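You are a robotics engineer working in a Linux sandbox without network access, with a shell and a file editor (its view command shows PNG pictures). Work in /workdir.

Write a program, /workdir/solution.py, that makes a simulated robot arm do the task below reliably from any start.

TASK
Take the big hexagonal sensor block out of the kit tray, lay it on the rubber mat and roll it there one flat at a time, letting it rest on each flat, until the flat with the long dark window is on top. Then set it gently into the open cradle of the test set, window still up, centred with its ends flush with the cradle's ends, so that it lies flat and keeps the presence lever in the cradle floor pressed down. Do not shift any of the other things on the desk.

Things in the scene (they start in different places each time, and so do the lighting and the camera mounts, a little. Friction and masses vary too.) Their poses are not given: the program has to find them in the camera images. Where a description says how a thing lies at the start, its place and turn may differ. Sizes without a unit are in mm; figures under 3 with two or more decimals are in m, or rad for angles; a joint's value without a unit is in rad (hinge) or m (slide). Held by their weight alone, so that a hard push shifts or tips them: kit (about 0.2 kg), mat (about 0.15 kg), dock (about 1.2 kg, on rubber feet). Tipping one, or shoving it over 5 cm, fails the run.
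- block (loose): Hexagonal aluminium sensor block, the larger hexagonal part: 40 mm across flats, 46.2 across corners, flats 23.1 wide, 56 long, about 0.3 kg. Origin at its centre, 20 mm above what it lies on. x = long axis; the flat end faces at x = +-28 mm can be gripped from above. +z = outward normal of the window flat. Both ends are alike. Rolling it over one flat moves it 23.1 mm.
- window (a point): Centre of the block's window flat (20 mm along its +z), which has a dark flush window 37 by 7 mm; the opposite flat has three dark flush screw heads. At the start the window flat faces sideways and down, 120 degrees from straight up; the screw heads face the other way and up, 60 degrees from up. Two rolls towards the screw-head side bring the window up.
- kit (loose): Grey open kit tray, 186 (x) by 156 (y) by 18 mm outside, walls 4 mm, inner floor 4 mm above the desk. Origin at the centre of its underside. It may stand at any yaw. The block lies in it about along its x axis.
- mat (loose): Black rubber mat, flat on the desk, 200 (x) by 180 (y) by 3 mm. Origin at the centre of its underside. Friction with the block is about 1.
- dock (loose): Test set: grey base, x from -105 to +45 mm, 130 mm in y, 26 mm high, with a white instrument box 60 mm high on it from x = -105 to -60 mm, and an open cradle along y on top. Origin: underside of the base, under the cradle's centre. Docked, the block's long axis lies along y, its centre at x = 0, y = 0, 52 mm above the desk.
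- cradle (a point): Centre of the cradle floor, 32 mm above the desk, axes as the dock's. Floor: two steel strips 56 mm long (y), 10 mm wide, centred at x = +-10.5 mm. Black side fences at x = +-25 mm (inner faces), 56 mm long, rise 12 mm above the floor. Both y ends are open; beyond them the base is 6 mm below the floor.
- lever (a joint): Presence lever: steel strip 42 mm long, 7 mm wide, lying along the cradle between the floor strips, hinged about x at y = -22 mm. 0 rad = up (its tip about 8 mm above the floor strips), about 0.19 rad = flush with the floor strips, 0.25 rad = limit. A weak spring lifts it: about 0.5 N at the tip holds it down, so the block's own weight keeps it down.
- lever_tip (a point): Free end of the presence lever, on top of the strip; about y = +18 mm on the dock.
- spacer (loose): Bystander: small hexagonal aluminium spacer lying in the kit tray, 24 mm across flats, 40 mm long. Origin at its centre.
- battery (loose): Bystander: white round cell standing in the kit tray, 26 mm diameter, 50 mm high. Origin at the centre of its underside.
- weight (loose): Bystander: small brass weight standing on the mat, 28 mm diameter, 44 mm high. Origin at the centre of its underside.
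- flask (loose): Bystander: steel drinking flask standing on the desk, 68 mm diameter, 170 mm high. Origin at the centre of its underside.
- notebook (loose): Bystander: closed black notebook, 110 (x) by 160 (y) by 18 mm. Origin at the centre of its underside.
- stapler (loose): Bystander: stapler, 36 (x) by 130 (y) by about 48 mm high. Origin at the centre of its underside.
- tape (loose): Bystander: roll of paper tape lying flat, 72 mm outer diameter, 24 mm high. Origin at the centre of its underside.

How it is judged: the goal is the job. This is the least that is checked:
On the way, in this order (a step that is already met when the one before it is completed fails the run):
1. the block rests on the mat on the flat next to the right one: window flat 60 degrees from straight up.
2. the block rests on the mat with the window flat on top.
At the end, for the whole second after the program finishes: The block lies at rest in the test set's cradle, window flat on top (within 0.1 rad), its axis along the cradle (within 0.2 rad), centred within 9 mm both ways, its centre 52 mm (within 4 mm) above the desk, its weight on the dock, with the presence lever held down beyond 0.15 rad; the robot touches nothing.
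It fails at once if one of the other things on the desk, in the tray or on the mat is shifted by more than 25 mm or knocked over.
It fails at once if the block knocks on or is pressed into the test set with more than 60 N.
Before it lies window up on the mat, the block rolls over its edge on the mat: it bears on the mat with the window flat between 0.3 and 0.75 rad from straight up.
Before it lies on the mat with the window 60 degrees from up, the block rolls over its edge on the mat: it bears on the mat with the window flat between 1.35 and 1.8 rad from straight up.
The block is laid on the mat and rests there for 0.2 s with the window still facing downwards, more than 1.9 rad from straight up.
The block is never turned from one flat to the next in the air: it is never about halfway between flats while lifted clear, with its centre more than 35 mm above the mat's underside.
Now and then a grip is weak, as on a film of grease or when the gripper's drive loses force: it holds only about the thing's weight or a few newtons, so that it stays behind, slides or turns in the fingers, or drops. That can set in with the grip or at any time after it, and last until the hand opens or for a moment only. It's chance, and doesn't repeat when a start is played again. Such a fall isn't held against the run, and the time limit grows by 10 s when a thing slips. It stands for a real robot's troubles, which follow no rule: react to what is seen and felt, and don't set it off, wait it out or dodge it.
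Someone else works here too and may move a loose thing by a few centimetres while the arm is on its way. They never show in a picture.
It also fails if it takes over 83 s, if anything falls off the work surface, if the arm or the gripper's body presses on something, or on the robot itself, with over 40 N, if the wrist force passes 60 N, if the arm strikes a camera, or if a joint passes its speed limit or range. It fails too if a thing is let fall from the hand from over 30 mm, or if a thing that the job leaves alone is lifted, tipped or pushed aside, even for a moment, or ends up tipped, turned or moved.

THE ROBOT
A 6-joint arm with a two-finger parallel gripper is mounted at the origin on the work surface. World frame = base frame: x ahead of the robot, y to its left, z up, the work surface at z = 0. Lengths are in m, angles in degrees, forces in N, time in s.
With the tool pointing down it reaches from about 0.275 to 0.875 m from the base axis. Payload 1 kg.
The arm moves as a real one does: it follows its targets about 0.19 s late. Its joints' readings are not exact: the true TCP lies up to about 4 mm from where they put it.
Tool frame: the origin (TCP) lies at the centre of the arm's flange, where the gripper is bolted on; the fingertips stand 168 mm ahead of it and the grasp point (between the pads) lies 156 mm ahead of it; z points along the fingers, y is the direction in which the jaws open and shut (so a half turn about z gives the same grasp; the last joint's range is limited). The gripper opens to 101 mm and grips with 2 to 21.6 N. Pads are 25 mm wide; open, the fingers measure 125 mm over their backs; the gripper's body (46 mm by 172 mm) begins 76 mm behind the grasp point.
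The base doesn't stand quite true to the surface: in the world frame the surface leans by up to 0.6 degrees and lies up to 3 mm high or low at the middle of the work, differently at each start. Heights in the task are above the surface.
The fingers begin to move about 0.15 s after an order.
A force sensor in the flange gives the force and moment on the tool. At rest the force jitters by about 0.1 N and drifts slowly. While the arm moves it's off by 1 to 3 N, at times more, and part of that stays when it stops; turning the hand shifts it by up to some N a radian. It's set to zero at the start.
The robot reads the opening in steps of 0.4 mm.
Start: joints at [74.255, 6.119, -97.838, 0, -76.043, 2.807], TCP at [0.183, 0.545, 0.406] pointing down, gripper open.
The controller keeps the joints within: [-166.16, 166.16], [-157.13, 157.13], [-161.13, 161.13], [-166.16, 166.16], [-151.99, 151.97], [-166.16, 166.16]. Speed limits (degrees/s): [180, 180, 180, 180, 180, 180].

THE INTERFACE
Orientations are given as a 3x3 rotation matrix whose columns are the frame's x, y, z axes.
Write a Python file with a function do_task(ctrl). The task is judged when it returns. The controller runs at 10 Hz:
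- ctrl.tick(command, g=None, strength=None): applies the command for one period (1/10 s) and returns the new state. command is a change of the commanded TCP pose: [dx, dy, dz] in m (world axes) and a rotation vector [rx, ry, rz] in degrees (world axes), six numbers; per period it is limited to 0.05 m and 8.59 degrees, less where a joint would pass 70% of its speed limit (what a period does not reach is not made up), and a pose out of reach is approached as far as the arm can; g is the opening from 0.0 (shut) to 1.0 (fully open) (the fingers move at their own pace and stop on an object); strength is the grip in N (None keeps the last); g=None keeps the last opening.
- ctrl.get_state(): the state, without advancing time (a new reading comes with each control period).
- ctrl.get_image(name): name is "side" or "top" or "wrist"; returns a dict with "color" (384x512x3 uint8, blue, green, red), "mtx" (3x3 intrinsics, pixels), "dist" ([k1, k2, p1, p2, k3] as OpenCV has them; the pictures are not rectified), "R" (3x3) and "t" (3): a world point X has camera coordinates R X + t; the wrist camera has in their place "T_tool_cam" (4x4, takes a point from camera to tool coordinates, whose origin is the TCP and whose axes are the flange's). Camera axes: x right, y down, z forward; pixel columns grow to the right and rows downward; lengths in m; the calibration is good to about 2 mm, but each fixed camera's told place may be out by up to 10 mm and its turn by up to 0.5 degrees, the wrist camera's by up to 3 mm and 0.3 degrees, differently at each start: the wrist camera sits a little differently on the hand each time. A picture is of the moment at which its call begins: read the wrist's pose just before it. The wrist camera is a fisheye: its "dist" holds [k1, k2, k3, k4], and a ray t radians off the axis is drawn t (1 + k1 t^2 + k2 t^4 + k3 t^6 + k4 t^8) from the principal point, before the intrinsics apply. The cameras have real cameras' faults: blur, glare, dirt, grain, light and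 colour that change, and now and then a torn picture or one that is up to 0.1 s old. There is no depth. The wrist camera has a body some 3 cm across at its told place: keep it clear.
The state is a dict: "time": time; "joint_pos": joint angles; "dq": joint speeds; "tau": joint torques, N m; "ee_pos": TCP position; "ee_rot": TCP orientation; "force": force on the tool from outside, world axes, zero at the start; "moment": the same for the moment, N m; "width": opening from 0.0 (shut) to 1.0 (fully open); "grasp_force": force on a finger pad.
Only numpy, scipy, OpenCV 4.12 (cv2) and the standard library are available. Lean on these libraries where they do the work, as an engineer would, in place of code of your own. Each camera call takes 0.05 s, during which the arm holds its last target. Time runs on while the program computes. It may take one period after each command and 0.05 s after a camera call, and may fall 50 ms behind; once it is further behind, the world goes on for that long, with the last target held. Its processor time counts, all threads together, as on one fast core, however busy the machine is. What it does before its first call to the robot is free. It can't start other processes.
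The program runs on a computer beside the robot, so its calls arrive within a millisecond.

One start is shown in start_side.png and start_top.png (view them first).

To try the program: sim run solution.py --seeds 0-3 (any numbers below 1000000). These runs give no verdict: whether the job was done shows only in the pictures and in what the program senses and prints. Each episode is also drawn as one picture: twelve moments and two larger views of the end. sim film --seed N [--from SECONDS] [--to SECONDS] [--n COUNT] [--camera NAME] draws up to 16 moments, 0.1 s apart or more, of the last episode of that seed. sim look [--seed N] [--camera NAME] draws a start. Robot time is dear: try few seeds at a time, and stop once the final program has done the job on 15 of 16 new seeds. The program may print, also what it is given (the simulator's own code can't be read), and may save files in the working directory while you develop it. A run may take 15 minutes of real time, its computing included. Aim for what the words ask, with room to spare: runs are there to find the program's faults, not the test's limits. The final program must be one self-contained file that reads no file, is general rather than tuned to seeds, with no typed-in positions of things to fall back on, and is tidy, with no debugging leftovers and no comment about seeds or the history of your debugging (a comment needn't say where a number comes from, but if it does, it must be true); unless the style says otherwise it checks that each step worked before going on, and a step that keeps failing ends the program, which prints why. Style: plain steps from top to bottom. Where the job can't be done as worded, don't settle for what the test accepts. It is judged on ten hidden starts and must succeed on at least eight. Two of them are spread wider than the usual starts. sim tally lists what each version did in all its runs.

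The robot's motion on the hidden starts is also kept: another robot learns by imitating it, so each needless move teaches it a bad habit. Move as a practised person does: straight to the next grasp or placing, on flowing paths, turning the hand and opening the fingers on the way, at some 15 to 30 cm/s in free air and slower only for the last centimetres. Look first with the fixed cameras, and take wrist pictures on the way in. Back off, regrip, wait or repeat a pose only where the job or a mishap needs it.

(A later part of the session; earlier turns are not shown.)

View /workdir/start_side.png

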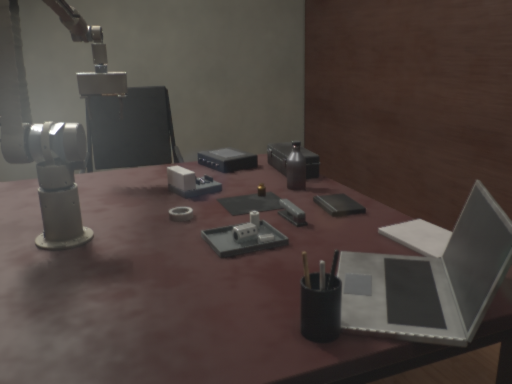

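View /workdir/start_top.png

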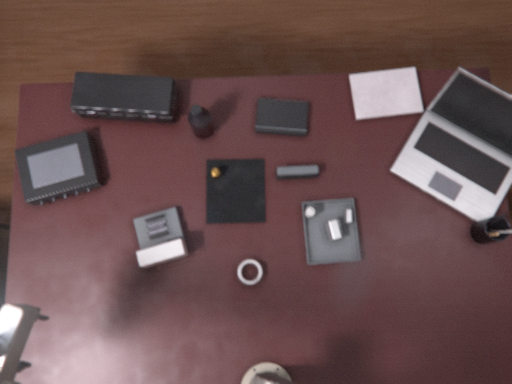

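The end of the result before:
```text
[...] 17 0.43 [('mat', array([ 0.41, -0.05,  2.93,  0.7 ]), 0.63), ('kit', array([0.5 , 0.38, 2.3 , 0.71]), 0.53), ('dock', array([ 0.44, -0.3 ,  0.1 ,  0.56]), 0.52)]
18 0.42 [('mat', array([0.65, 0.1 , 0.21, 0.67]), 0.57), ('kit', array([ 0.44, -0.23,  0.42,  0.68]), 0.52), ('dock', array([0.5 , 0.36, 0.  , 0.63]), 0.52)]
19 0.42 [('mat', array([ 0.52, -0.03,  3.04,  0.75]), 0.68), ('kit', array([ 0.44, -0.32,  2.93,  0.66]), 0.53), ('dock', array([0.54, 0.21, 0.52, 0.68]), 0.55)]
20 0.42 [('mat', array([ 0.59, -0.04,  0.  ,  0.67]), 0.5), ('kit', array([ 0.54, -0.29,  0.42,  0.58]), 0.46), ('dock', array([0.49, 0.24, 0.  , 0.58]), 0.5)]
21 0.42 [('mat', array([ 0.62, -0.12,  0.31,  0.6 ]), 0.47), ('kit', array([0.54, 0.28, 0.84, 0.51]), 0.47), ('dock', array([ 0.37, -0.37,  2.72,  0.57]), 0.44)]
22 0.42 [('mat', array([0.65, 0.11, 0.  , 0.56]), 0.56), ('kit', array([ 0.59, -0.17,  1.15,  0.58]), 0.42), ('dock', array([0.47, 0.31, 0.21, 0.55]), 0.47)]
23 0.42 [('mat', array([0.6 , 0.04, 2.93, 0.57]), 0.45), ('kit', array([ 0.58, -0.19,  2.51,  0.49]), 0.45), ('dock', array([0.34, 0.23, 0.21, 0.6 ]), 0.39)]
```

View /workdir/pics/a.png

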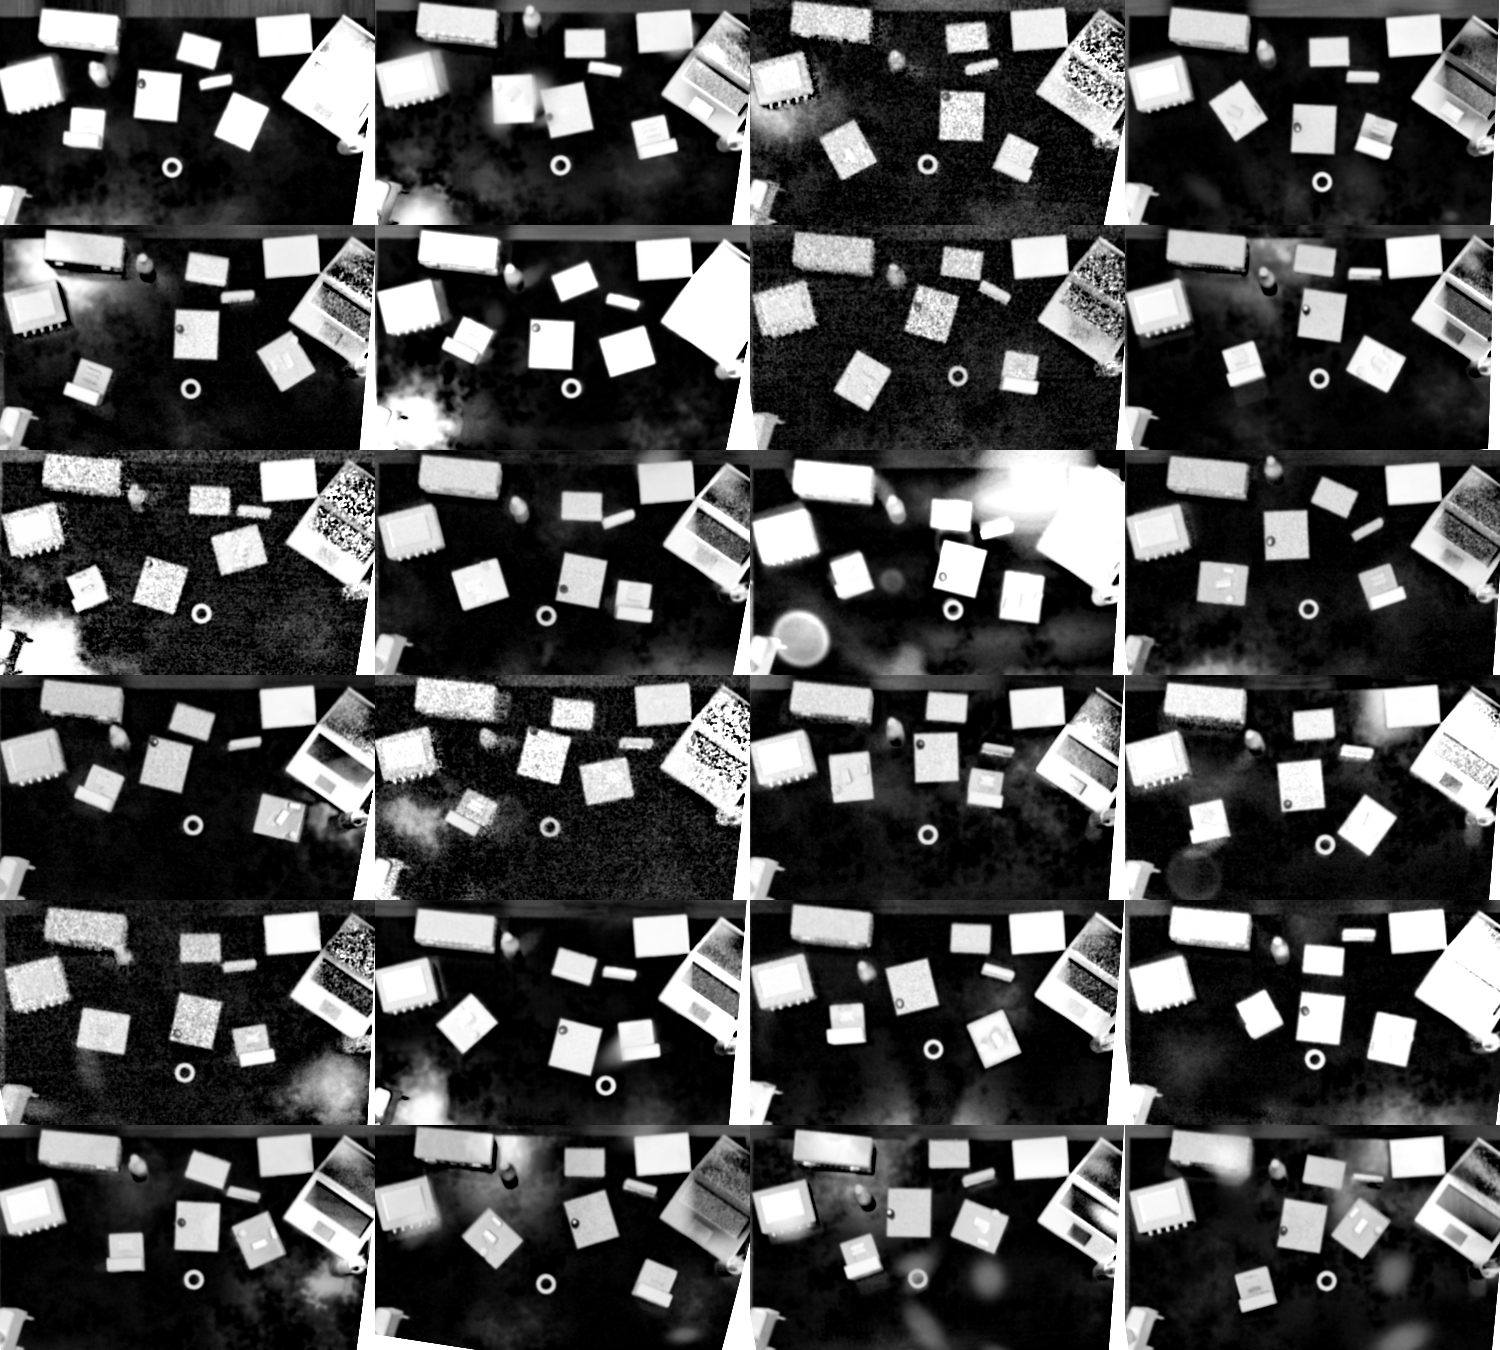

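```bash
cd /workdir; cat > dev/fly.py <<'E'
import numpy as np, pickle
from scipy.spatial.transform import Rotation as Ro, Slerp
def Rt(yaw,tilt=0): return Ro.from_euler('z',yaw)*Ro.from_euler('x',np.pi)*Ro.from_euler('y',tilt)
def do_task(c):
    s=c.get_state(); p=s['ee_pos'].copy(); R=Ro.from_matrix(s['ee_rot']); log=[]; pics=[]
    cur=[p,R]
    def step(p,R,g=None):
        s=c.tick(np.r_[p-cur[0],(R*cur[1].inv()).as_rotvec(degrees=True)],g=g); cur[:]=[p.copy(),R]; log.append((p.copy(),R.as_matrix(),s)); return s
    def go(gp,R,T,g=None,hold=5):
        p0=cur[0]+cur[1].apply([0,0,.156]); sl=Slerp([0,1],Ro.concatenate([cur[1],R])); n=int(T*10)
        for i in list(range(1,n+1))+[n]*hold:
            u=i/n; u=u**3*(10-15*u+6*u*u); r=sl(u); step(p0+(np.array(gp)-p0)*u-r.apply([0,0,.156]),r,g)
    def pic(): s=c.get_state(); pics.append((s,c.get_image('wrist')))
    for _ in range(5): step(p,R)
    go([.39,.33,.15],Rt(2.1-1.57+1.57),2.5,.8); pic()
    go([.39,.33,.085],Rt(2.1),1); pic()
    go([.39,.33,.085],Rt(.5),2); pic()
    go([.53,-.11,.12],Rt(0),3); pic()
    go([.53,-.11,.05],Rt(0),1); pic()
    go([.53,-.11,.05],Rt(0,.52),1); pic()
    go([.53,-.11,.05],Rt(0,-.52),1.5); pic()
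    go([.53,-.11,.028],Rt(0),1,0.3); pic()
    f0=c.get_state()['force'][2]
    for i in range(60):
        s=step(cur[0]-[0,0,.0005],cur[1])
        if s['force'][2]-f0>12: break
    for _ in range(6): step(*cur)
    for i in range(12): step(cur[0]+[0,0,.0005],cur[1])
    go([.53,-.11,.15],Rt(0),1,.8,0)
    go([.40,-.32,.2],Rt(-.42),2); pic()
    go([.40,-.32,.13],Rt(-.42),1); pic()
    go([.40,-.32,.085],Rt(-.42),1); pic()
    pickle.dump((log,pics),open('/workdir/data/fly.pkl','wb'))
E
sim run dev/fly.py --seeds 2; cat > dev/v.py <<'E'
import pickle,cv2,numpy as np
from scipy.spatial.transform import Rotation as Ro
log,pics=pickle.load(open('data/fly.pkl','rb'))
np.set_printoptions(precision=1,suppress=True,linewidth=200)
for i,(p,R,s) in enumerate(log):
    if i%3==0 or 175<i<250: print(i,round(s['time'],2),p*1000,(s['ee_pos']-p)*1000,Ro.from_matrix(s['ee_rot']@R.T).as_rotvec(degrees=True),'F',s['force'],s['moment']*100,round(s['width'],2),s['joint_pos'][[0,5]])
ims=[im['color'] for s,im in pics]+[pics[0][1]['color']*0]
cv2.imwrite('pics/a.png',np.vstack([np.hstack(ims[k:k+4]) for k in range(0,12,4)]))
E
python3 dev/v.py
```

View /workdir/pics/a.png

```text
seed 2: ran (33.65 s)
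  peaks (forces smoothed over 0.04 s; joint_speed as a share of its limit): {'wrist_N': 7.55, 'joint_speed': 0.47}; upsets: ['dock was moved 19 mm at 29.7 s']
seed 2 drawn, picture: /workdir/pics/film_25_2.png
1 run
0 0.1 [182.  542.7 393.2] [-0.1 -0.1 -0.6] [-0.1  0.   0. ] F [-0.2 -0.4 -1.1] [-1.1  1.1 -0.4] 1.0 [74.3  2.8]
3 0.4 [182.  542.7 393.2] [-0.1  0.1  0.2] [ 0. -0.  0.] F [ 0.3 -0.3  0.2] [ 0.8  0.9 -0.6] 1.0 [74.3  2.8]
6 0.7 [182.9 541.8 392.8] [-1.   0.9  0.3] [-0.   0.  -0.2] F [ 0.9  0.6 -0.4] [0.6 2.1 1. ] 0.97 [74.3  2.8]
9 1.0 [193.9 530.4 388.1] [-7.1 10.2 14.2] [ 1.  -0.4 -1.7] F [-0.6  0.2  0.4] [-0.7  3.3 -0.7] 0.8 [73.7  1.2]
12 1.3 [221.4 502.3 376.6] [-16.4  20.5  20.8] [ 1.2 -0.4 -4. ] F [-0.5 -0.5 -0.2] [-0.5  2.1  0. ] 0.8 [71.4 -5.3]
15 1.6 [262.5 460.2 359.3] [-23.9  28.5  24.5] [ 1.2 -0.2 -5.9] F [-0.   1.  -0.3] [-1.4  1.4  0.4] 0.8 [ 66.9 -17.7]
18 1.9 [308.8 412.8 339.9] [-26.3  31.1  25.9] [ 1.2  0.  -6.5] F [-0.5  0.4  1.1] [-3.5  1.4  1. ] 0.8 [ 60.5 -34.5]
21 2.2 [350.1 370.6 322.6] [-22.6  27.2  24.4] [ 1.2  0.3 -5.7] F [-0.6  1.  -0.6] [-3.6 -0.4  1.1] 0.8 [ 53.5 -52.2]
24 2.5 [377.9 342.3 311.1] [-14.2  18.2  21.5] [ 1.2  0.4 -3.7] F [-0.1  0.4 -0.6] [-4.9  0.3  0.9] 0.8 [ 47.6 -66.6]
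27 2.8 [389.1 331.  306.4] [-4.5  8.  17.3] [ 1.2  0.4 -1.4] F [-0.3  0.9 -0.6] [-5.1 -0.4  1.3] 0.8 [ 44.2 -75. ]
30 3.1 [390. 330. 306.] [ 0.5  2.9 13.9] [ 1.2  0.6 -0.1] F [-0.1  0.6 -0.5] [-3.6  0.2  0.9] 0.8 [ 43.3 -77.5]
33 3.4 [390. 330. 306.] [ 0.9  2.6 13.3] [1.2 0.6 0.1] F [0.2 0.4 0. ] [-3.3  0.4  0.3] 0.8 [ 43.2 -77.8]
36 3.75 [390.  330.  302.2] [ 1.   2.5 16.7] [1.2 0.6 0. ] F [-0.1  0.5  0.9] [-3.4  0.5  0.7] 0.8 [ 43.2 -77.8]
39 4.05 [390.  330.  273.5] [ 1.2  2.6 31.8] [1.2 0.6 0. ] F [ 1.2 -0.1  0.2] [-3.2  0.2  0.2] 0.8 [ 43.2 -77.8]
42 4.35 [390.  330.  244.8] [ 0.9  2.3 27.7] [1.1 0.7 0. ] F [ 0.1  0.9 -0.3] [-3.5  0.3  1.4] 0.8 [ 43.2 -77.9]
45 4.65 [390. 330. 241.] [ 1.   2.4 14.7] [1.2 0.6 0. ] F [0.5 0.3 0.1] [-3.5  0.2  1.3] 0.8 [ 43.2 -78. ]
48 4.95 [390. 330. 241.] [ 1.1  2.5 13.6] [1.2 0.6 0. ] F [0.3 0.8 0.1] [-3.3  0.  -0.2] 0.8 [ 43.2 -78. ]
51 5.3 [390. 330. 241.] [ 1.   2.4 13.2] [1.2 0.6 0.8] F [0.3 0.9 0. ] [-3.2  0.4 -0.1] 0.8 [ 43.2 -77.9]
54 5.6 [390. 330. 241.] [ 1.   2.4 13. ] [1.3 0.5 5.9] F [0. 1. 0.] [-3.4  0.6  1.1] 0.8 [ 43.2 -74.3]
57 5.9 [390. 330. 241.] [ 1.2  2.1 12.4] [ 1.3  0.2 12.2] F [-0.4  0.6  0.2] [-3.8  0.7  1.7] 0.8 [ 43.2 -61. ]
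60 6.2 [390. 330. 241.] [ 1.3  2.  12.4] [ 1.2 -0.4 15.1] F [ 0.8  0.1 -0.3] [-3.6  1.3  0.4] 0.8 [ 43.2 -38.3]
63 6.5 [390. 330. 241.] [ 1.3  1.9 12.4] [ 1.  -0.8 13. ] F [-0.8 -1.2 -0.4] [-3.2  1.9 -1.2] 0.8 [ 43.4 -13.3]
66 6.8 [390. 330. 241.] [ 1.3  2.  12.4] [ 0.7 -1.1  6.9] F [ 0.3 -0.6 -0.6] [-1.4  2.7 -0.7] 0.8 [43.5  5.6]
69 7.1 [390. 330. 241.] [ 1.3  2.  12.5] [ 0.6 -1.1  1.2] F [-1.5 -1.  -0.2] [-1.5  1.8 -3.2] 0.8 [43.6 13.9]
72 7.4 [390. 330. 241.] [ 1.1  2.3 13. ] [ 0.6 -1.2  0.1] F [-1.6 -0.6  0.1] [-2.7  2.1 -2.8] 0.8 [43.6 15.1]
75 7.75 [390.  329.8 241. ] [ 0.9  2.6 13.1] [ 0.6 -1.2  0.1] F [-1.8 -0.5 -0.4] [-1.3  1.8 -2.8] 0.8 [43.6 15.2]
78 8.05 [392.7 321.5 241.7] [-1.3  9.  12.7] [ 0.6 -1.2  0.5] F [-0.8 -0.2  0.1] [-1.8  2.3 -0.6] 0.8 [43.4 15.1]
81 8.35 [402.1 291.8 244. ] [-5.2 21.8 11.7] [ 0.5 -1.3  1.3] F [-0.9 -0.2  0.2] [ 0.9  2.9 -0.6] 0.8 [41.6 14.4]
84 8.65 [419.4 237.7 248.3] [-9.4 36.  10.7] [ 0.5 -1.3  2.2] F [-0.4 -0.8 -0.2] [-0.2  2.9 -0.8] 0.8 [37.1 12.5]
87 8.95 [442.7 164.4 254.2] [-12.6  46.9  10.1] [ 0.4 -1.3  2.9] F [-1.9 -0.4 -0.8] [-0.5  3.2 -2.3] 0.8 [29.6  9. ]
90 9.25 [468.7  82.6 260.7] [-14.1  51.3   9.7] [ 0.2 -1.4  3.2] F [-0.2 -0.1 -0.5] [-0.3  0.6 -0.5] 0.8 [19.9  4.2]
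93 9.55 [493.4   5.1 266.8] [-13.9  47.9   9.6] [ 0.1 -1.3  3. ] F [-0.6 -0.5 -0.6] [-2.8  2.5 -1.8] 0.8 [ 9.7 -0.7]
96 9.85 [512.9 -56.4 271.7] [-11.1  37.7  10. ] [-0.  -1.3  2.3] F [-1.  -1.1 -0.7] [-1.   1.6 -2. ] 0.8 [ 1.1 -4.7]
99 10.15 [525.  -94.4 274.8] [-6.9 23.2 10.8] [-0.1 -1.2  1.4] F [-1.9 -1.3 -0.7] [-1.7  2.1 -2.1] 0.8 [-4.7 -7.1]
102 10.45 [ 529.6 -108.8  275.9] [-1.6  9.9 12.2] [-0.1 -1.3  0.5] F [-1.4 -0.9 -0.5] [-2.1  2.1 -1.3] 0.8 [-7.6 -8.3]
105 10.75 [ 530. -110.  276.] [ 0.7  3.3 13. ] [-0.1 -1.3  0.1] F [-0.8 -0.5 -0.7] [-0.5  2.3 -0.6] 0.8 [-8.4 -8.6]
108 11.05 [ 530. -110.  276.] [ 1.   2.6 13.1] [-0.1 -1.3  0.1] F [-0.9 -1.  -0.5] [ 0.9  2.5 -1.8] 0.8 [-8.5 -8.6]
111 11.4 [ 530.  -110.   271.9] [ 1.   2.4 17. ] [-0.1 -1.3  0. ] F [-1.  -1.  -0.1] [-0.   3.  -1.7] 0.8 [-8.5 -8.6]
114 11.7 [ 530. -110.  241.] [ 1.7  2.3 33.8] [-0.1 -1.5  0. ] F [-1.4 -1.2  0.4] [-0.1  2.8 -1.8] 0.8 [-8.5 -8.6]
117 12.0 [ 530.  -110.   210.1] [ 0.9  2.4 28.8] [-0.1 -1.2  0. ] F [-0.8 -1.5  0.1] [-0.   2.4 -0.8] 0.8 [-8.5 -8.6]
120 12.3 [ 530. -110.  206.] [ 1.   2.3 14.8] [-0.1 -1.3  0. ] F [-1.1 -0.9  0.1] [-1.1  2.3 -0.8] 0.8 [-8.5 -8.6]
123 12.6 [ 530. -110.  206.] [ 1.2  2.3 13.7] [-0.1 -1.4  0. ] F [-1.4 -1.5 -0.3] [-1.   2.5 -1.4] 0.8 [-8.5 -8.6]
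126 12.95 [ 525.3 -110.   205.9] [ 5.5  2.4 12.9] [-0.1  0.2  0.1] F [-0.7 -1.6  0.1] [-0.4  1.1 -1.3] 0.8 [-8.5 -8.7]
129 13.25 [ 489.9 -110.   200.8] [24.1  2.5 17.2] [-0.   7.   0.1] F [-1.5 -0.3  0.7] [-1.2  9.  -1.8] 0.8 [ -9.1 -10.2]
132 13.55 [ 456.6 -110.   187.7] [18.4  3.2 21.2] [0.2 5.9 0.3] F [-1.8 -0.9 -0.7] [-0.9 27.2 -1.7] 0.8 [-10.6 -17.4]
135 13.85 [ 452.5 -110.   185.4] [ 1.9  2.9 14.6] [ 0.1 -0.3  0.1] F [-1.4 -1.7 -0.6] [-0.8 36.2 -0.1] 0.8 [-11.7 -25.6]
138 14.15 [ 452.5 -110.   185.4] [ 1.2  2.5 13.8] [-0.1 -1.3  0. ] F [-1.4 -0.7 -0.8] [ 1.  36.3 -1.1] 0.8 [-11.8 -26.8]
141 14.5 [ 455.2 -110.   186.9] [-1.7  2.3 11.7] [-0.1 -2.4 -0. ] F [-1.3 -1.2 -0.5] [-0.2 34.2 -0.9] 0.8 [-11.8 -26.6]
144 14.8 [ 483.6 -110.   199. ] [-19.5   2.5   4.2] [ 0.1 -8.8  0. ] F [-2.5 -1.2 -0.6] [-0.  31.7 -2.3] 0.8 [-11.2 -20.5]
147 15.1 [ 540.1 -110.   205.7] [-33.7   2.5   9. ] [  0.3 -14.2   0.1] F [-2.9 -0.2  0.2] [-0.7 12.7 -1.9] 0.8 [ -9.4 -11.4]
150 15.4 [ 589.8 -110.   194.1] [-26.    1.9  17.7] [  0.1 -12.3   0. ] F [-0.9 -1.2  1. ] [ -1.6 -11.   -0.2] 0.8 [-7.8 -7.2]
153 15.7 [ 607.1 -110.   185.6] [-7.   1.9 11.2] [ 0.1 -5.1  0. ] F [-0.6 -1.3  0.5] [ -0.4 -27.4  -1.9] 0.8 [-6.9 -5.9]
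156 16.0 [ 607.5 -110.   185.4] [ 0.6  2.1 10.4] [-0.  -1.6  0. ] F [-1.3 -1.2  0.2] [ -1.5 -31.6  -1.9] 0.8 [-6.7 -5.7]
159 16.3 [ 607.5 -110.   185.4] [ 0.9  2.4 12.6] [-0.  -1.4  0.1] F [-0.6 -1.   0.1] [  0.2 -30.3  -1.7] 0.8 [-6.7 -5.7]
162 16.65 [ 595.8 -110.   187.9] [11.3  2.6 11.8] [-0.1  2.4  0.1] F [-0.9 -1.1  0. ] [ -0.5 -29.6  -1.4] 0.65 [-6.7 -5.7]
165 16.95 [ 555.6 -110.   188.9] [26.4  2.9 14.9] [-0.1  7.9  0.2] F [-0.6 -1.4  0.1] [  0.4 -19.7  -1.2] 0.31 [-7.2 -6.3]
168 17.25 [ 530.7 -110.   184.2] [13.3  3.  18.4] [-0.1  3.3  0.1] F [-1.1 -1.1 -0.2] [-0.8 -2.7 -1.5] 0.3 [-8.1 -7.8]
171 17.55 [ 530. -110.  184.] [ 1.9  2.8 15.5] [-0.1 -1.1  0.1] F [-1.5 -0.8 -0.3] [-1.3  1.7 -2.7] 0.3 [-8.4 -8.6]
174 17.85 [ 530. -110.  184.] [ 1.3  2.4 14. ] [-0.1 -1.4  0.1] F [-1.3 -1.2  0.1] [-0.9  3.  -1.4] 0.3 [-8.5 -8.6]
176 18.1 [ 530. -110.  183.] [ 1.1  2.4 14.1] [-0.1 -1.4  0. ] F [-1.4 -0.7  0.1] [-1.2  2.2 -2.3] 0.3 [-8.5 -8.6]
177 18.2 [ 530.  -110.   182.5] [ 1.   2.4 14.1] [-0.1 -1.3  0. ] F [-1.4 -0.8  0.6] [-1.8  2.6 -1.2] 0.3 [-8.5 -8.6]
178 18.3 [ 530. -110.  182.] [ 1.   2.4 14. ] [-0.1 -1.3  0. ] F [-1.3 -0.4  0.7] [-1.8  2.8 -1.6] 0.3 [-8.5 -8.6]
179 18.4 [ 530.  -110.   181.5] [ 1.   2.4 14. ] [-0.1 -1.3  0. ] F [-1.2 -0.4  0.4] [-1.5  1.8 -1.6] 0.3 [-8.5 -8.6]
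180 18.5 [ 530. -110.  181.] [ 1.   2.4 14. ] [-0.1 -1.3  0. ] F [-1.6  0.   0.3] [-1.6  2.1 -2. ] 0.3 [-8.5 -8.6]
181 18.6 [ 530.  -110.   180.5] [ 1.   2.4 14. ] [-0.1 -1.3  0. ] F [-1.4 -0.4 -0.2] [-1.7  2.  -1.5] 0.3 [-8.5 -8.6]
182 18.7 [ 530. -110.  180.] [ 1.   2.4 14. ] [-0.1 -1.3  0. ] F [-1.4 -1.1  0.4] [-2.   2.7 -2. ] 0.3 [-8.5 -8.6]
183 18.8 [ 530.  -110.   179.5] [ 1.   2.4 14. ] [-0.1 -1.3  0. ] F [-1.2 -0.5  0.3] [-1.1  2.  -1.9] 0.3 [-8.5 -8.6]
184 18.9 [ 530. -110.  179.] [ 1.   2.4 14. ] [-0.1 -1.3  0. ] F [-1.4 -0.3  0.1] [-1.7  2.8 -2. ] 0.3 [-8.5 -8.6]
185 19.0 [ 530.  -110.   178.5] [ 1.   2.4 14. ] [-0.1 -1.3  0. ] F [-1.6 -0.4 -0.1] [-2.1  2.9 -1.9] 0.3 [-8.5 -8.6]
186 19.1 [ 530. -110.  178.] [ 1.   2.4 14. ] [-0.1 -1.3  0. ] F [-1.8 -0.4  0. ] [-0.8  2.  -2.8] 0.3 [-8.5 -8.6]
187 19.2 [ 530.  -110.   177.5] [ 1.   2.4 14. ] [-0.1 -1.3  0. ] F [-1.7 -0.4  0.1] [-1.5  2.2 -2.6] 0.3 [-8.5 -8.6]
188 19.3 [ 530. -110.  177.] [ 1.   2.4 14. ] [-0.1 -1.3  0. ] F [-1.2 -0.4  0.2] [-1.2  2.3 -1.5] 0.3 [-8.5 -8.6]
189 19.4 [ 530.  -110.   176.5] [ 1.   2.4 14. ] [-0.1 -1.3  0. ] F [-1.1 -0.8  0.2] [-0.6  2.4 -1.9] 0.3 [-8.5 -8.6]
190 19.5 [ 530. -110.  176.] [ 1.   2.4 14. ] [-0.1 -1.3  0. ] F [-1.  -0.6 -0.2] [-0.6  2.2 -0.9] 0.3 [-8.5 -8.6]
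191 19.6 [ 530.  -110.   175.5] [ 1.   2.4 14. ] [-0.1 -1.3  0. ] F [-1.6 -0.5  0. ] [-0.4  1.9 -2.2] 0.3 [-8.5 -8.6]
192 19.7 [ 530. -110.  175.] [ 1.   2.4 14. ] [-0.1 -1.3  0. ] F [-1.5 -0.9 -0.2] [-0.4  2.3 -2.3] 0.3 [-8.5 -8.6]
193 19.8 [ 530.  -110.   174.5] [ 1.   2.4 14. ] [-0.1 -1.3  0. ] F [-1.5 -0.7  0.2] [-0.5  2.2 -1.9] 0.3 [-8.5 -8.6]
194 19.9 [ 530. -110.  174.] [ 1.   2.4 14. ] [-0.1 -1.3  0. ] F [-1.5 -0.7 -0.3] [-0.3  2.  -2.4] 0.3 [-8.5 -8.6]
195 20.0 [ 530.  -110.   173.5] [ 1.   2.4 14. ] [-0.1 -1.3  0. ] F [-1.1 -0.6 -0.6] [ 0.1  2.2 -1.7] 0.3 [-8.5 -8.6]
196 20.1 [ 530. -110.  173.] [ 1.   2.4 14. ] [-0.1 -1.3  0. ] F [-1.5 -0.8 -0.6] [ 0.8  1.6 -2.3] 0.3 [-8.5 -8.6]
197 20.2 [ 530.  -110.   172.5] [ 1.   2.4 14. ] [-0.1 -1.3  0. ] F [-1.6 -0.7 -0.5] [ 0.7  2.5 -2.2] 0.3 [-8.5 -8.6]
198 20.3 [ 530. -110.  172.] [ 1.   2.4 14. ] [-0.1 -1.3  0. ] F [-1.7 -1.  -0.4] [ 0.   2.3 -2.1] 0.3 [-8.5 -8.6]
199 20.4 [ 530.  -110.   171.5] [ 1.   2.4 14. ] [-0.1 -1.3  0. ] F [-1.3 -0.7 -0.3] [ 0.6  2.2 -2.3] 0.3 [-8.5 -8.6]
200 20.5 [ 530. -110.  171.] [ 1.   2.4 14. ] [-0.1 -1.3  0. ] F [-1.3 -0.8 -0.4] [-0.6  2.5 -2. ] 0.3 [-8.5 -8.6]
201 20.6 [ 530.  -110.   170.5] [ 1.   2.4 14. ] [-0.1 -1.3  0. ] F [-1.4 -0.9 -0.4] [ 0.2  1.6 -1.9] 0.3 [-8.5 -8.6]
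202 20.7 [ 530. -110.  170.] [ 1.   2.4 14. ] [-0.1 -1.3  0. ] F [-1.2 -0.8 -0.4] [ 0.4  1.9 -1.6] 0.3 [-8.5 -8.6]
203 20.8 [ 530.  -110.   169.5] [ 1.   2.4 14. ] [-0.1 -1.3  0. ] F [-1.4 -1.2 -0. ] [-0.   1.8 -1.9] 0.3 [-8.5 -8.6]
204 20.9 [ 530. -110.  169.] [ 1.   2.4 14. ] [-0.1 -1.3  0. ] F [-1.7 -1.6  0.1] [-0.3  1.9 -1.6] 0.3 [-8.5 -8.6]
205 21.0 [ 530.  -110.   168.5] [ 1.   2.4 14. ] [-0.1 -1.3  0. ] F [-1.3 -0.7 -0.1] [-1.1  2.1 -1.1] 0.3 [-8.5 -8.6]
206 21.1 [ 530. -110.  168.] [ 1.   2.4 14. ] [-0.1 -1.3  0. ] F [-0.9 -0.2 -0.3] [-0.4  2.9 -1.3] 0.3 [-8.5 -8.6]
207 21.2 [ 530.  -110.   167.5] [ 1.   2.4 14. ] [-0.1 -1.3  0. ] F [-1.8 -0.8 -0.2] [-0.9  2.4 -2. ] 0.3 [-8.5 -8.6]
208 21.3 [ 530. -110.  167.] [ 1.   2.4 14. ] [-0.1 -1.3  0. ] F [-1.7 -0.3 -0.4] [-0.   2.6 -2. ] 0.3 [-8.5 -8.6]
209 21.4 [ 530.  -110.   166.5] [ 1.   2.4 14. ] [-0.1 -1.3  0. ] F [-1.3 -0.8 -0.4] [ 0.   1.8 -1.7] 0.3 [-8.5 -8.6]
210 21.5 [ 530. -110.  166.] [ 1.   2.4 14. ] [-0.1 -1.3  0. ] F [-1.1 -0.6 -0.1] [-1.   2.1 -2.2] 0.3 [-8.5 -8.6]
211 21.6 [ 530.  -110.   165.5] [ 1.   2.4 14. ] [-0.1 -1.3  0. ] F [-1.6 -0.9  0.2] [-0.4  2.2 -1.1] 0.3 [-8.5 -8.6]
212 21.7 [ 530. -110.  165.] [ 1.   2.4 14. ] [-0.1 -1.3  0. ] F [-1.2 -1.1  0.5] [-1.3  2.6 -1.8] 0.3 [-8.5 -8.6]
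213 21.8 [ 530.  -110.   164.5] [ 1.   2.4 14. ] [-0.1 -1.3  0. ] F [-1.3 -1.1 -0. ] [-1.8  2.7 -1. ] 0.3 [-8.5 -8.7]
214 21.9 [ 530. -110.  164.] [ 1.   2.4 14. ] [-0.1 -1.3  0. ] F [-1.2 -1.5 -0.1] [ 0.1  2.4 -1.3] 0.3 [-8.5 -8.7]
215 22.0 [ 530.  -110.   163.5] [ 1.   2.4 14. ] [-0.1 -1.3  0. ] F [-1.  -1.6  0.1] [-0.6  2.7 -1.2] 0.3 [-8.5 -8.7]
216 22.1 [ 530. -110.  163.] [ 1.   2.4 14. ] [-0.1 -1.3  0. ] F [-1.1 -1.5 -0.1] [ 0.1  2.3 -1.1] 0.3 [-8.5 -8.7]
217 22.2 [ 530.  -110.   162.5] [ 1.   2.4 14. ] [-0.1 -1.3  0. ] F [-1.4 -0.9  0.2] [-0.8  2.3 -1.7] 0.3 [-8.5 -8.7]
218 22.3 [ 530. -110.  162.] [ 1.   2.4 14. ] [-0.1 -1.3  0. ] F [-0.8 -0.8  0.3] [-0.8  2.7 -1.3] 0.3 [-8.5 -8.7]
219 22.4 [ 530.  -110.   161.5] [ 1.   2.4 14. ] [-0.1 -1.3  0. ] F [-1.2 -1.5  0.1] [-0.6  2.8 -1.2] 0.3 [-8.5 -8.7]
220 22.5 [ 530. -110.  161.] [ 1.   2.4 14. ] [-0.1 -1.3  0. ] F [-1.7 -1.7 -0.1] [-0.1  3.2 -2. ] 0.3 [-8.5 -8.7]
221 22.6 [ 530.  -110.   160.5] [ 1.   2.4 14. ] [-0.1 -1.3  0. ] F [-1.6 -1.9 -0.4] [ 0.4  1.8 -2.3] 0.3 [-8.5 -8.7]
222 22.7 [ 530. -110.  160.] [ 1.   2.4 14. ] [-0.1 -1.3  0. ] F [-1.4 -1.6  0.3] [-0.9  2.3 -1.7] 0.3 [-8.5 -8.7]
223 22.8 [ 530.  -110.   159.5] [ 1.   2.4 14. ] [-0.1 -1.3  0. ] F [-1.6 -1.8  0.2] [-0.5  2.  -2. ] 0.3 [-8.5 -8.7]
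224 22.9 [ 530. -110.  159.] [ 1.   2.4 14. ] [-0.1 -1.3  0. ] F [-1.5 -1.3  0.3] [ 0.4  2.5 -1.3] 0.3 [-8.5 -8.7]
225 23.0 [ 530.  -110.   158.5] [ 1.   2.4 14. ] [-0.1 -1.3  0. ] F [-1.7 -1.3  0.6] [-0.9  2.1 -1.8] 0.3 [-8.5 -8.7]
226 23.1 [ 530. -110.  158.] [ 1.   2.4 14. ] [-0.1 -1.3  0. ] F [-1.4 -0.9  0.4] [-1.5  2.4 -1.7] 0.3 [-8.5 -8.7]
227 23.2 [ 530.  -110.   157.5] [ 1.   2.4 14. ] [-0.1 -1.3  0. ] F [-1.4 -0.9  0.7] [-1.5  2.7 -2.1] 0.3 [-8.5 -8.7]
228 23.3 [ 530. -110.  157.] [ 1.   2.4 14. ] [-0.1 -1.3  0. ] F [-1.5 -1.   0.6] [-1.5  1.8 -2.2] 0.3 [-8.5 -8.7]
229 23.4 [ 530.  -110.   156.5] [ 1.   2.4 14. ] [-0.1 -1.3  0. ] F [-1.6 -0.6  0.4] [-1.5  1.5 -2.2] 0.3 [-8.5 -8.7]
230 23.5 [ 530. -110.  156.] [ 1.   2.4 14. ] [-0.1 -1.3  0. ] F [-2.1 -1.2  1. ] [-1.6  1.7 -2.2] 0.3 [-8.5 -8.7]
231 23.6 [ 530.  -110.   155.5] [ 1.   2.4 14. ] [-0.1 -1.3  0. ] F [-2.1 -1.1  0.5] [-1.7  2.  -2.4] 0.3 [-8.5 -8.7]
232 23.7 [ 530. -110.  155.] [ 1.1  2.4 14.4] [-0.1 -1.3  0.1] F [-2.1 -1.   1.9] [ 1.6  8.4 -1.7] 0.3 [-8.5 -8.7]
233 23.8 [ 530.  -110.   154.5] [ 1.1  2.4 14.8] [-0.1 -1.3  0.1] F [-2.4 -0.8  3.1] [ 7.8 20.9 -0.8] 0.3 [-8.5 -8.7]
234 23.9 [ 530. -110.  154.] [ 1.2  2.4 15.2] [-0.1 -1.3  0.1] F [-3.6 -0.7  5. ] [13.7 35.2  1.2] 0.3 [-8.5 -8.7]
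235 24.0 [ 530. -110.  154.] [ 1.3  2.4 15.2] [-0.1 -1.3  0.1] F [-4.1 -0.4  6.8] [22.  52.4  2.2] 0.3 [-8.5 -8.7]
236 24.1 [ 530. -110.  154.] [ 1.3  2.4 15.2] [-0.1 -1.3  0.1] F [-4.2 -0.6  7.3] [24.5 57.1  3.5] 0.3 [-8.5 -8.7]
237 24.2 [ 530. -110.  154.] [ 1.3  2.4 15.2] [-0.1 -1.3  0.1] F [-4.6 -0.5  8. ] [24.  58.5  2.8] 0.3 [-8.5 -8.7]
238 24.3 [ 530. -110.  154.] [ 1.3  2.4 15.2] [-0.1 -1.3  0.1] F [-4.4 -0.1  8. ] [24.2 59.   3.5] 0.3 [-8.5 -8.7]
239 24.4 [ 530. -110.  154.] [ 1.3  2.4 15.2] [-0.1 -1.3  0.1] F [-4.4 -0.5  7.8] [24.5 58.2  3.9] 0.3 [-8.5 -8.7]
240 24.5 [ 530. -110.  154.] [ 1.3  2.4 15.2] [-0.1 -1.3  0.1] F [-4.3 -0.5  7.8] [24.4 59.6  3.4] 0.3 [-8.5 -8.7]
241 24.6 [ 530.  -110.   154.5] [ 1.3  2.4 14.7] [-0.1 -1.3  0.1] F [-4.5 -0.4  8. ] [24.7 59.1  3.2] 0.3 [-8.5 -8.7]
242 24.7 [ 530. -110.  155.] [ 1.3  2.4 14.2] [-0.1 -1.3  0.1] F [-3.9 -0.2  7.7] [25.2 58.2  3.4] 0.3 [-8.5 -8.7]
243 24.8 [ 530.  -110.   155.5] [ 1.3  2.4 13.7] [-0.1 -1.3  0.1] F [-4.1 -0.2  7.6] [24.1 55.   2.1] 0.3 [-8.5 -8.7]
244 24.9 [ 530. -110.  156.] [ 1.3  2.4 13.2] [-0.1 -1.3  0.1] F [-3.9 -0.5  6.7] [19.8 47.7  2.3] 0.3 [-8.5 -8.7]
245 25.0 [ 530.  -110.   156.5] [ 1.2  2.4 12.7] [-0.1 -1.3  0.1] F [-3.4 -0.2  5.7] [16.6 39.9  1.8] 0.3 [-8.5 -8.7]
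246 25.1 [ 530. -110.  157.] [ 1.1  2.4 12.3] [-0.1 -1.3  0.1] F [-2.6 -0.5  4.8] [12.5 33.8  0.8] 0.3 [-8.5 -8.7]
247 25.2 [ 530.  -110.   157.5] [ 1.   2.4 11.8] [-0.1 -1.3  0. ] F [-2.6 -0.8  3.1] [ 7.9 23.7  0.2] 0.3 [-8.5 -8.7]
248 25.3 [ 530. -110.  158.] [ 0.9  2.4 11.4] [-0.1 -1.4  0. ] F [-1.8 -0.8  1.4] [ 2.5 11.2 -1. ] 0.3 [-8.5 -8.6]
249 25.4 [ 530.  -110.   158.5] [ 0.8  2.4 11. ] [-0.1 -1.4  0. ] F [-1.2 -0.9  0.4] [-0.4  1.2 -1.9] 0.3 [-8.5 -8.6]
252 25.7 [ 530. -110.  160.] [ 0.4  2.5 11.5] [-0.1 -1.3  0. ] F [-1.9 -1.1  0.1] [-0.4  2.8 -2.1] 0.3 [-8.5 -8.6]
255 26.0 [ 530.  -110.   183.8] [-0.2  2.6 -7.3] [-0.  -1.1  0. ] F [-1.  -0.8 -0.6] [-1.3  3.2 -1.3] 0.46 [-8.5 -8.6]
258 26.3 [ 530.  -110.   259.7] [  1.    2.4 -32.7] [-0.  -1.3  0. ] F [-2.1 -1.2 -1.1] [ 0.6  2.  -2.1] 0.79 [-8.5 -8.6]
261 26.6 [ 530.  -110.   304.8] [ 1.6  2.4 -6.9] [-0.1 -1.7  0.1] F [-1.6 -0.9 -0.1] [ 1.1  1.4 -2.4] 0.8 [-8.5 -8.6]
264 26.9 [ 528.9 -111.8  306.4] [ 1.6  4.3 10.9] [-0.1 -1.3  0.2] F [-1.5 -1.2  0.1] [ 0.3  2.9 -2. ] 0.8 [-8.5 -8.6]
267 27.2 [ 516.5 -131.7  311.2] [10.1 16.1 10.4] [-0.1 -1.4  1.6] F [-0.8 -0.7 -1. ] [ 1.3  0.2 -1.7] 0.8 [-9.4 -8.6]
270 27.5 [ 488.7 -176.7  321.9] [18.5 30.2  6.8] [-0.2 -1.4  3.2] F [-0.6 -0.1 -0.1] [-0.3  1.1 -1.2] 0.8 [-13.1  -8.7]
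273 27.8 [ 452.9 -234.6  335.7] [22.6 36.5  5.5] [-0.4 -1.3  4. ] F [-0.6 -1.3 -0.5] [ 0.2  2.  -2.3] 0.8 [-19.5  -9.3]
276 28.1 [ 421.2 -285.8  347.8] [18.7 31.4  6.3] [-0.5 -1.2  3.4] F [-2.  -1.1  0.5] [-0.7  1.7 -1.2] 0.8 [-26.9 -10.2]
279 28.4 [ 403.5 -314.4  354.7] [ 9.5 17.6  9.1] [-0.6 -1.1  1.7] F [-1.4 -0.4 -0.3] [-1.7  3.6 -1.3] 0.8 [-32.6 -10.9]
282 28.7 [ 400. -320.  356.] [ 2.4  5.1 12.8] [-0.6 -1.2  0.3] F [-1.2 -1.6  0.2] [-1.3  3.1 -0.6] 0.8 [-34.9 -11.3]
285 29.0 [ 400. -320.  356.] [ 1.2  2.8 13.1] [-0.6 -1.2  0.1] F [-1.4 -0.7 -0. ] [-1.3  2.9 -1.2] 0.8 [-35.2 -11.3]
288 29.35 [ 400.  -320.   355.4] [ 1.   2.5 13.7] [-0.6 -1.2  0. ] F [-1.6 -0.6  0.2] [-0.7  2.1 -1.3] 0.8 [-35.3 -11.3]
291 29.65 [ 400.  -320.   333.8] [ 1.7  1.9 29.9] [-0.7 -1.4  0. ] F [-1.4 -1.4  1.2] [-0.1  1.7 -2.1] 0.8 [-35.3 -11.3]
294 29.95 [ 400.  -320.   297.4] [ 1.1  2.3 33.4] [-0.6 -1.2  0. ] F [-2.3 -1.5  0.5] [-0.6  1.5 -1.6] 0.8 [-35.3 -11.3]
297 30.25 [ 400. -320.  286.] [ 0.9  2.4 17.5] [-0.6 -1.1  0. ] F [-2.2 -0.4  0.1] [-0.4  2.7 -2.5] 0.8 [-35.3 -11.3]
300 30.55 [ 400. -320.  286.] [ 1.2  2.2 13.9] [-0.7 -1.2  0. ] F [-1.9 -0.6  0. ] [-0.3  2.6 -2.1] 0.8 [-35.3 -11.3]
303 30.9 [ 400.  -320.   285.6] [ 1.   2.4 13.7] [-0.6 -1.2  0. ] F [-1.9 -1.3  0.3] [ 0.9  3.1 -1.1] 0.8 [-35.3 -11.3]
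306 31.2 [ 400.  -320.   271.7] [ 1.2  2.3 23.2] [-0.7 -1.2  0. ] F [-1.4 -1.1 -0. ] [ 0.5  1.4 -1. ] 0.8 [-35.3 -11.3]
309 31.5 [ 400.  -320.   248.3] [ 1.   2.4 26.1] [-0.6 -1.2  0. ] F [-1.8 -1.1 -0.3] [-0.1  1.8 -1.2] 0.8 [-35.3 -11.4]
312 31.8 [ 400. -320.  241.] [ 0.9  2.5 15.9] [-0.6 -1.1  0. ] F [-1.5 -0.8 -0.3] [ 0.1  2.  -2.4] 0.8 [-35.3 -11.4]
315 32.1 [ 400. -320.  241.] [ 1.1  2.3 13.6] [-0.6 -1.2  0. ] F [-2.3 -0.5 -0.4] [ 0.1  1.7 -2.5] 0.8 [-35.3 -11.4]
```

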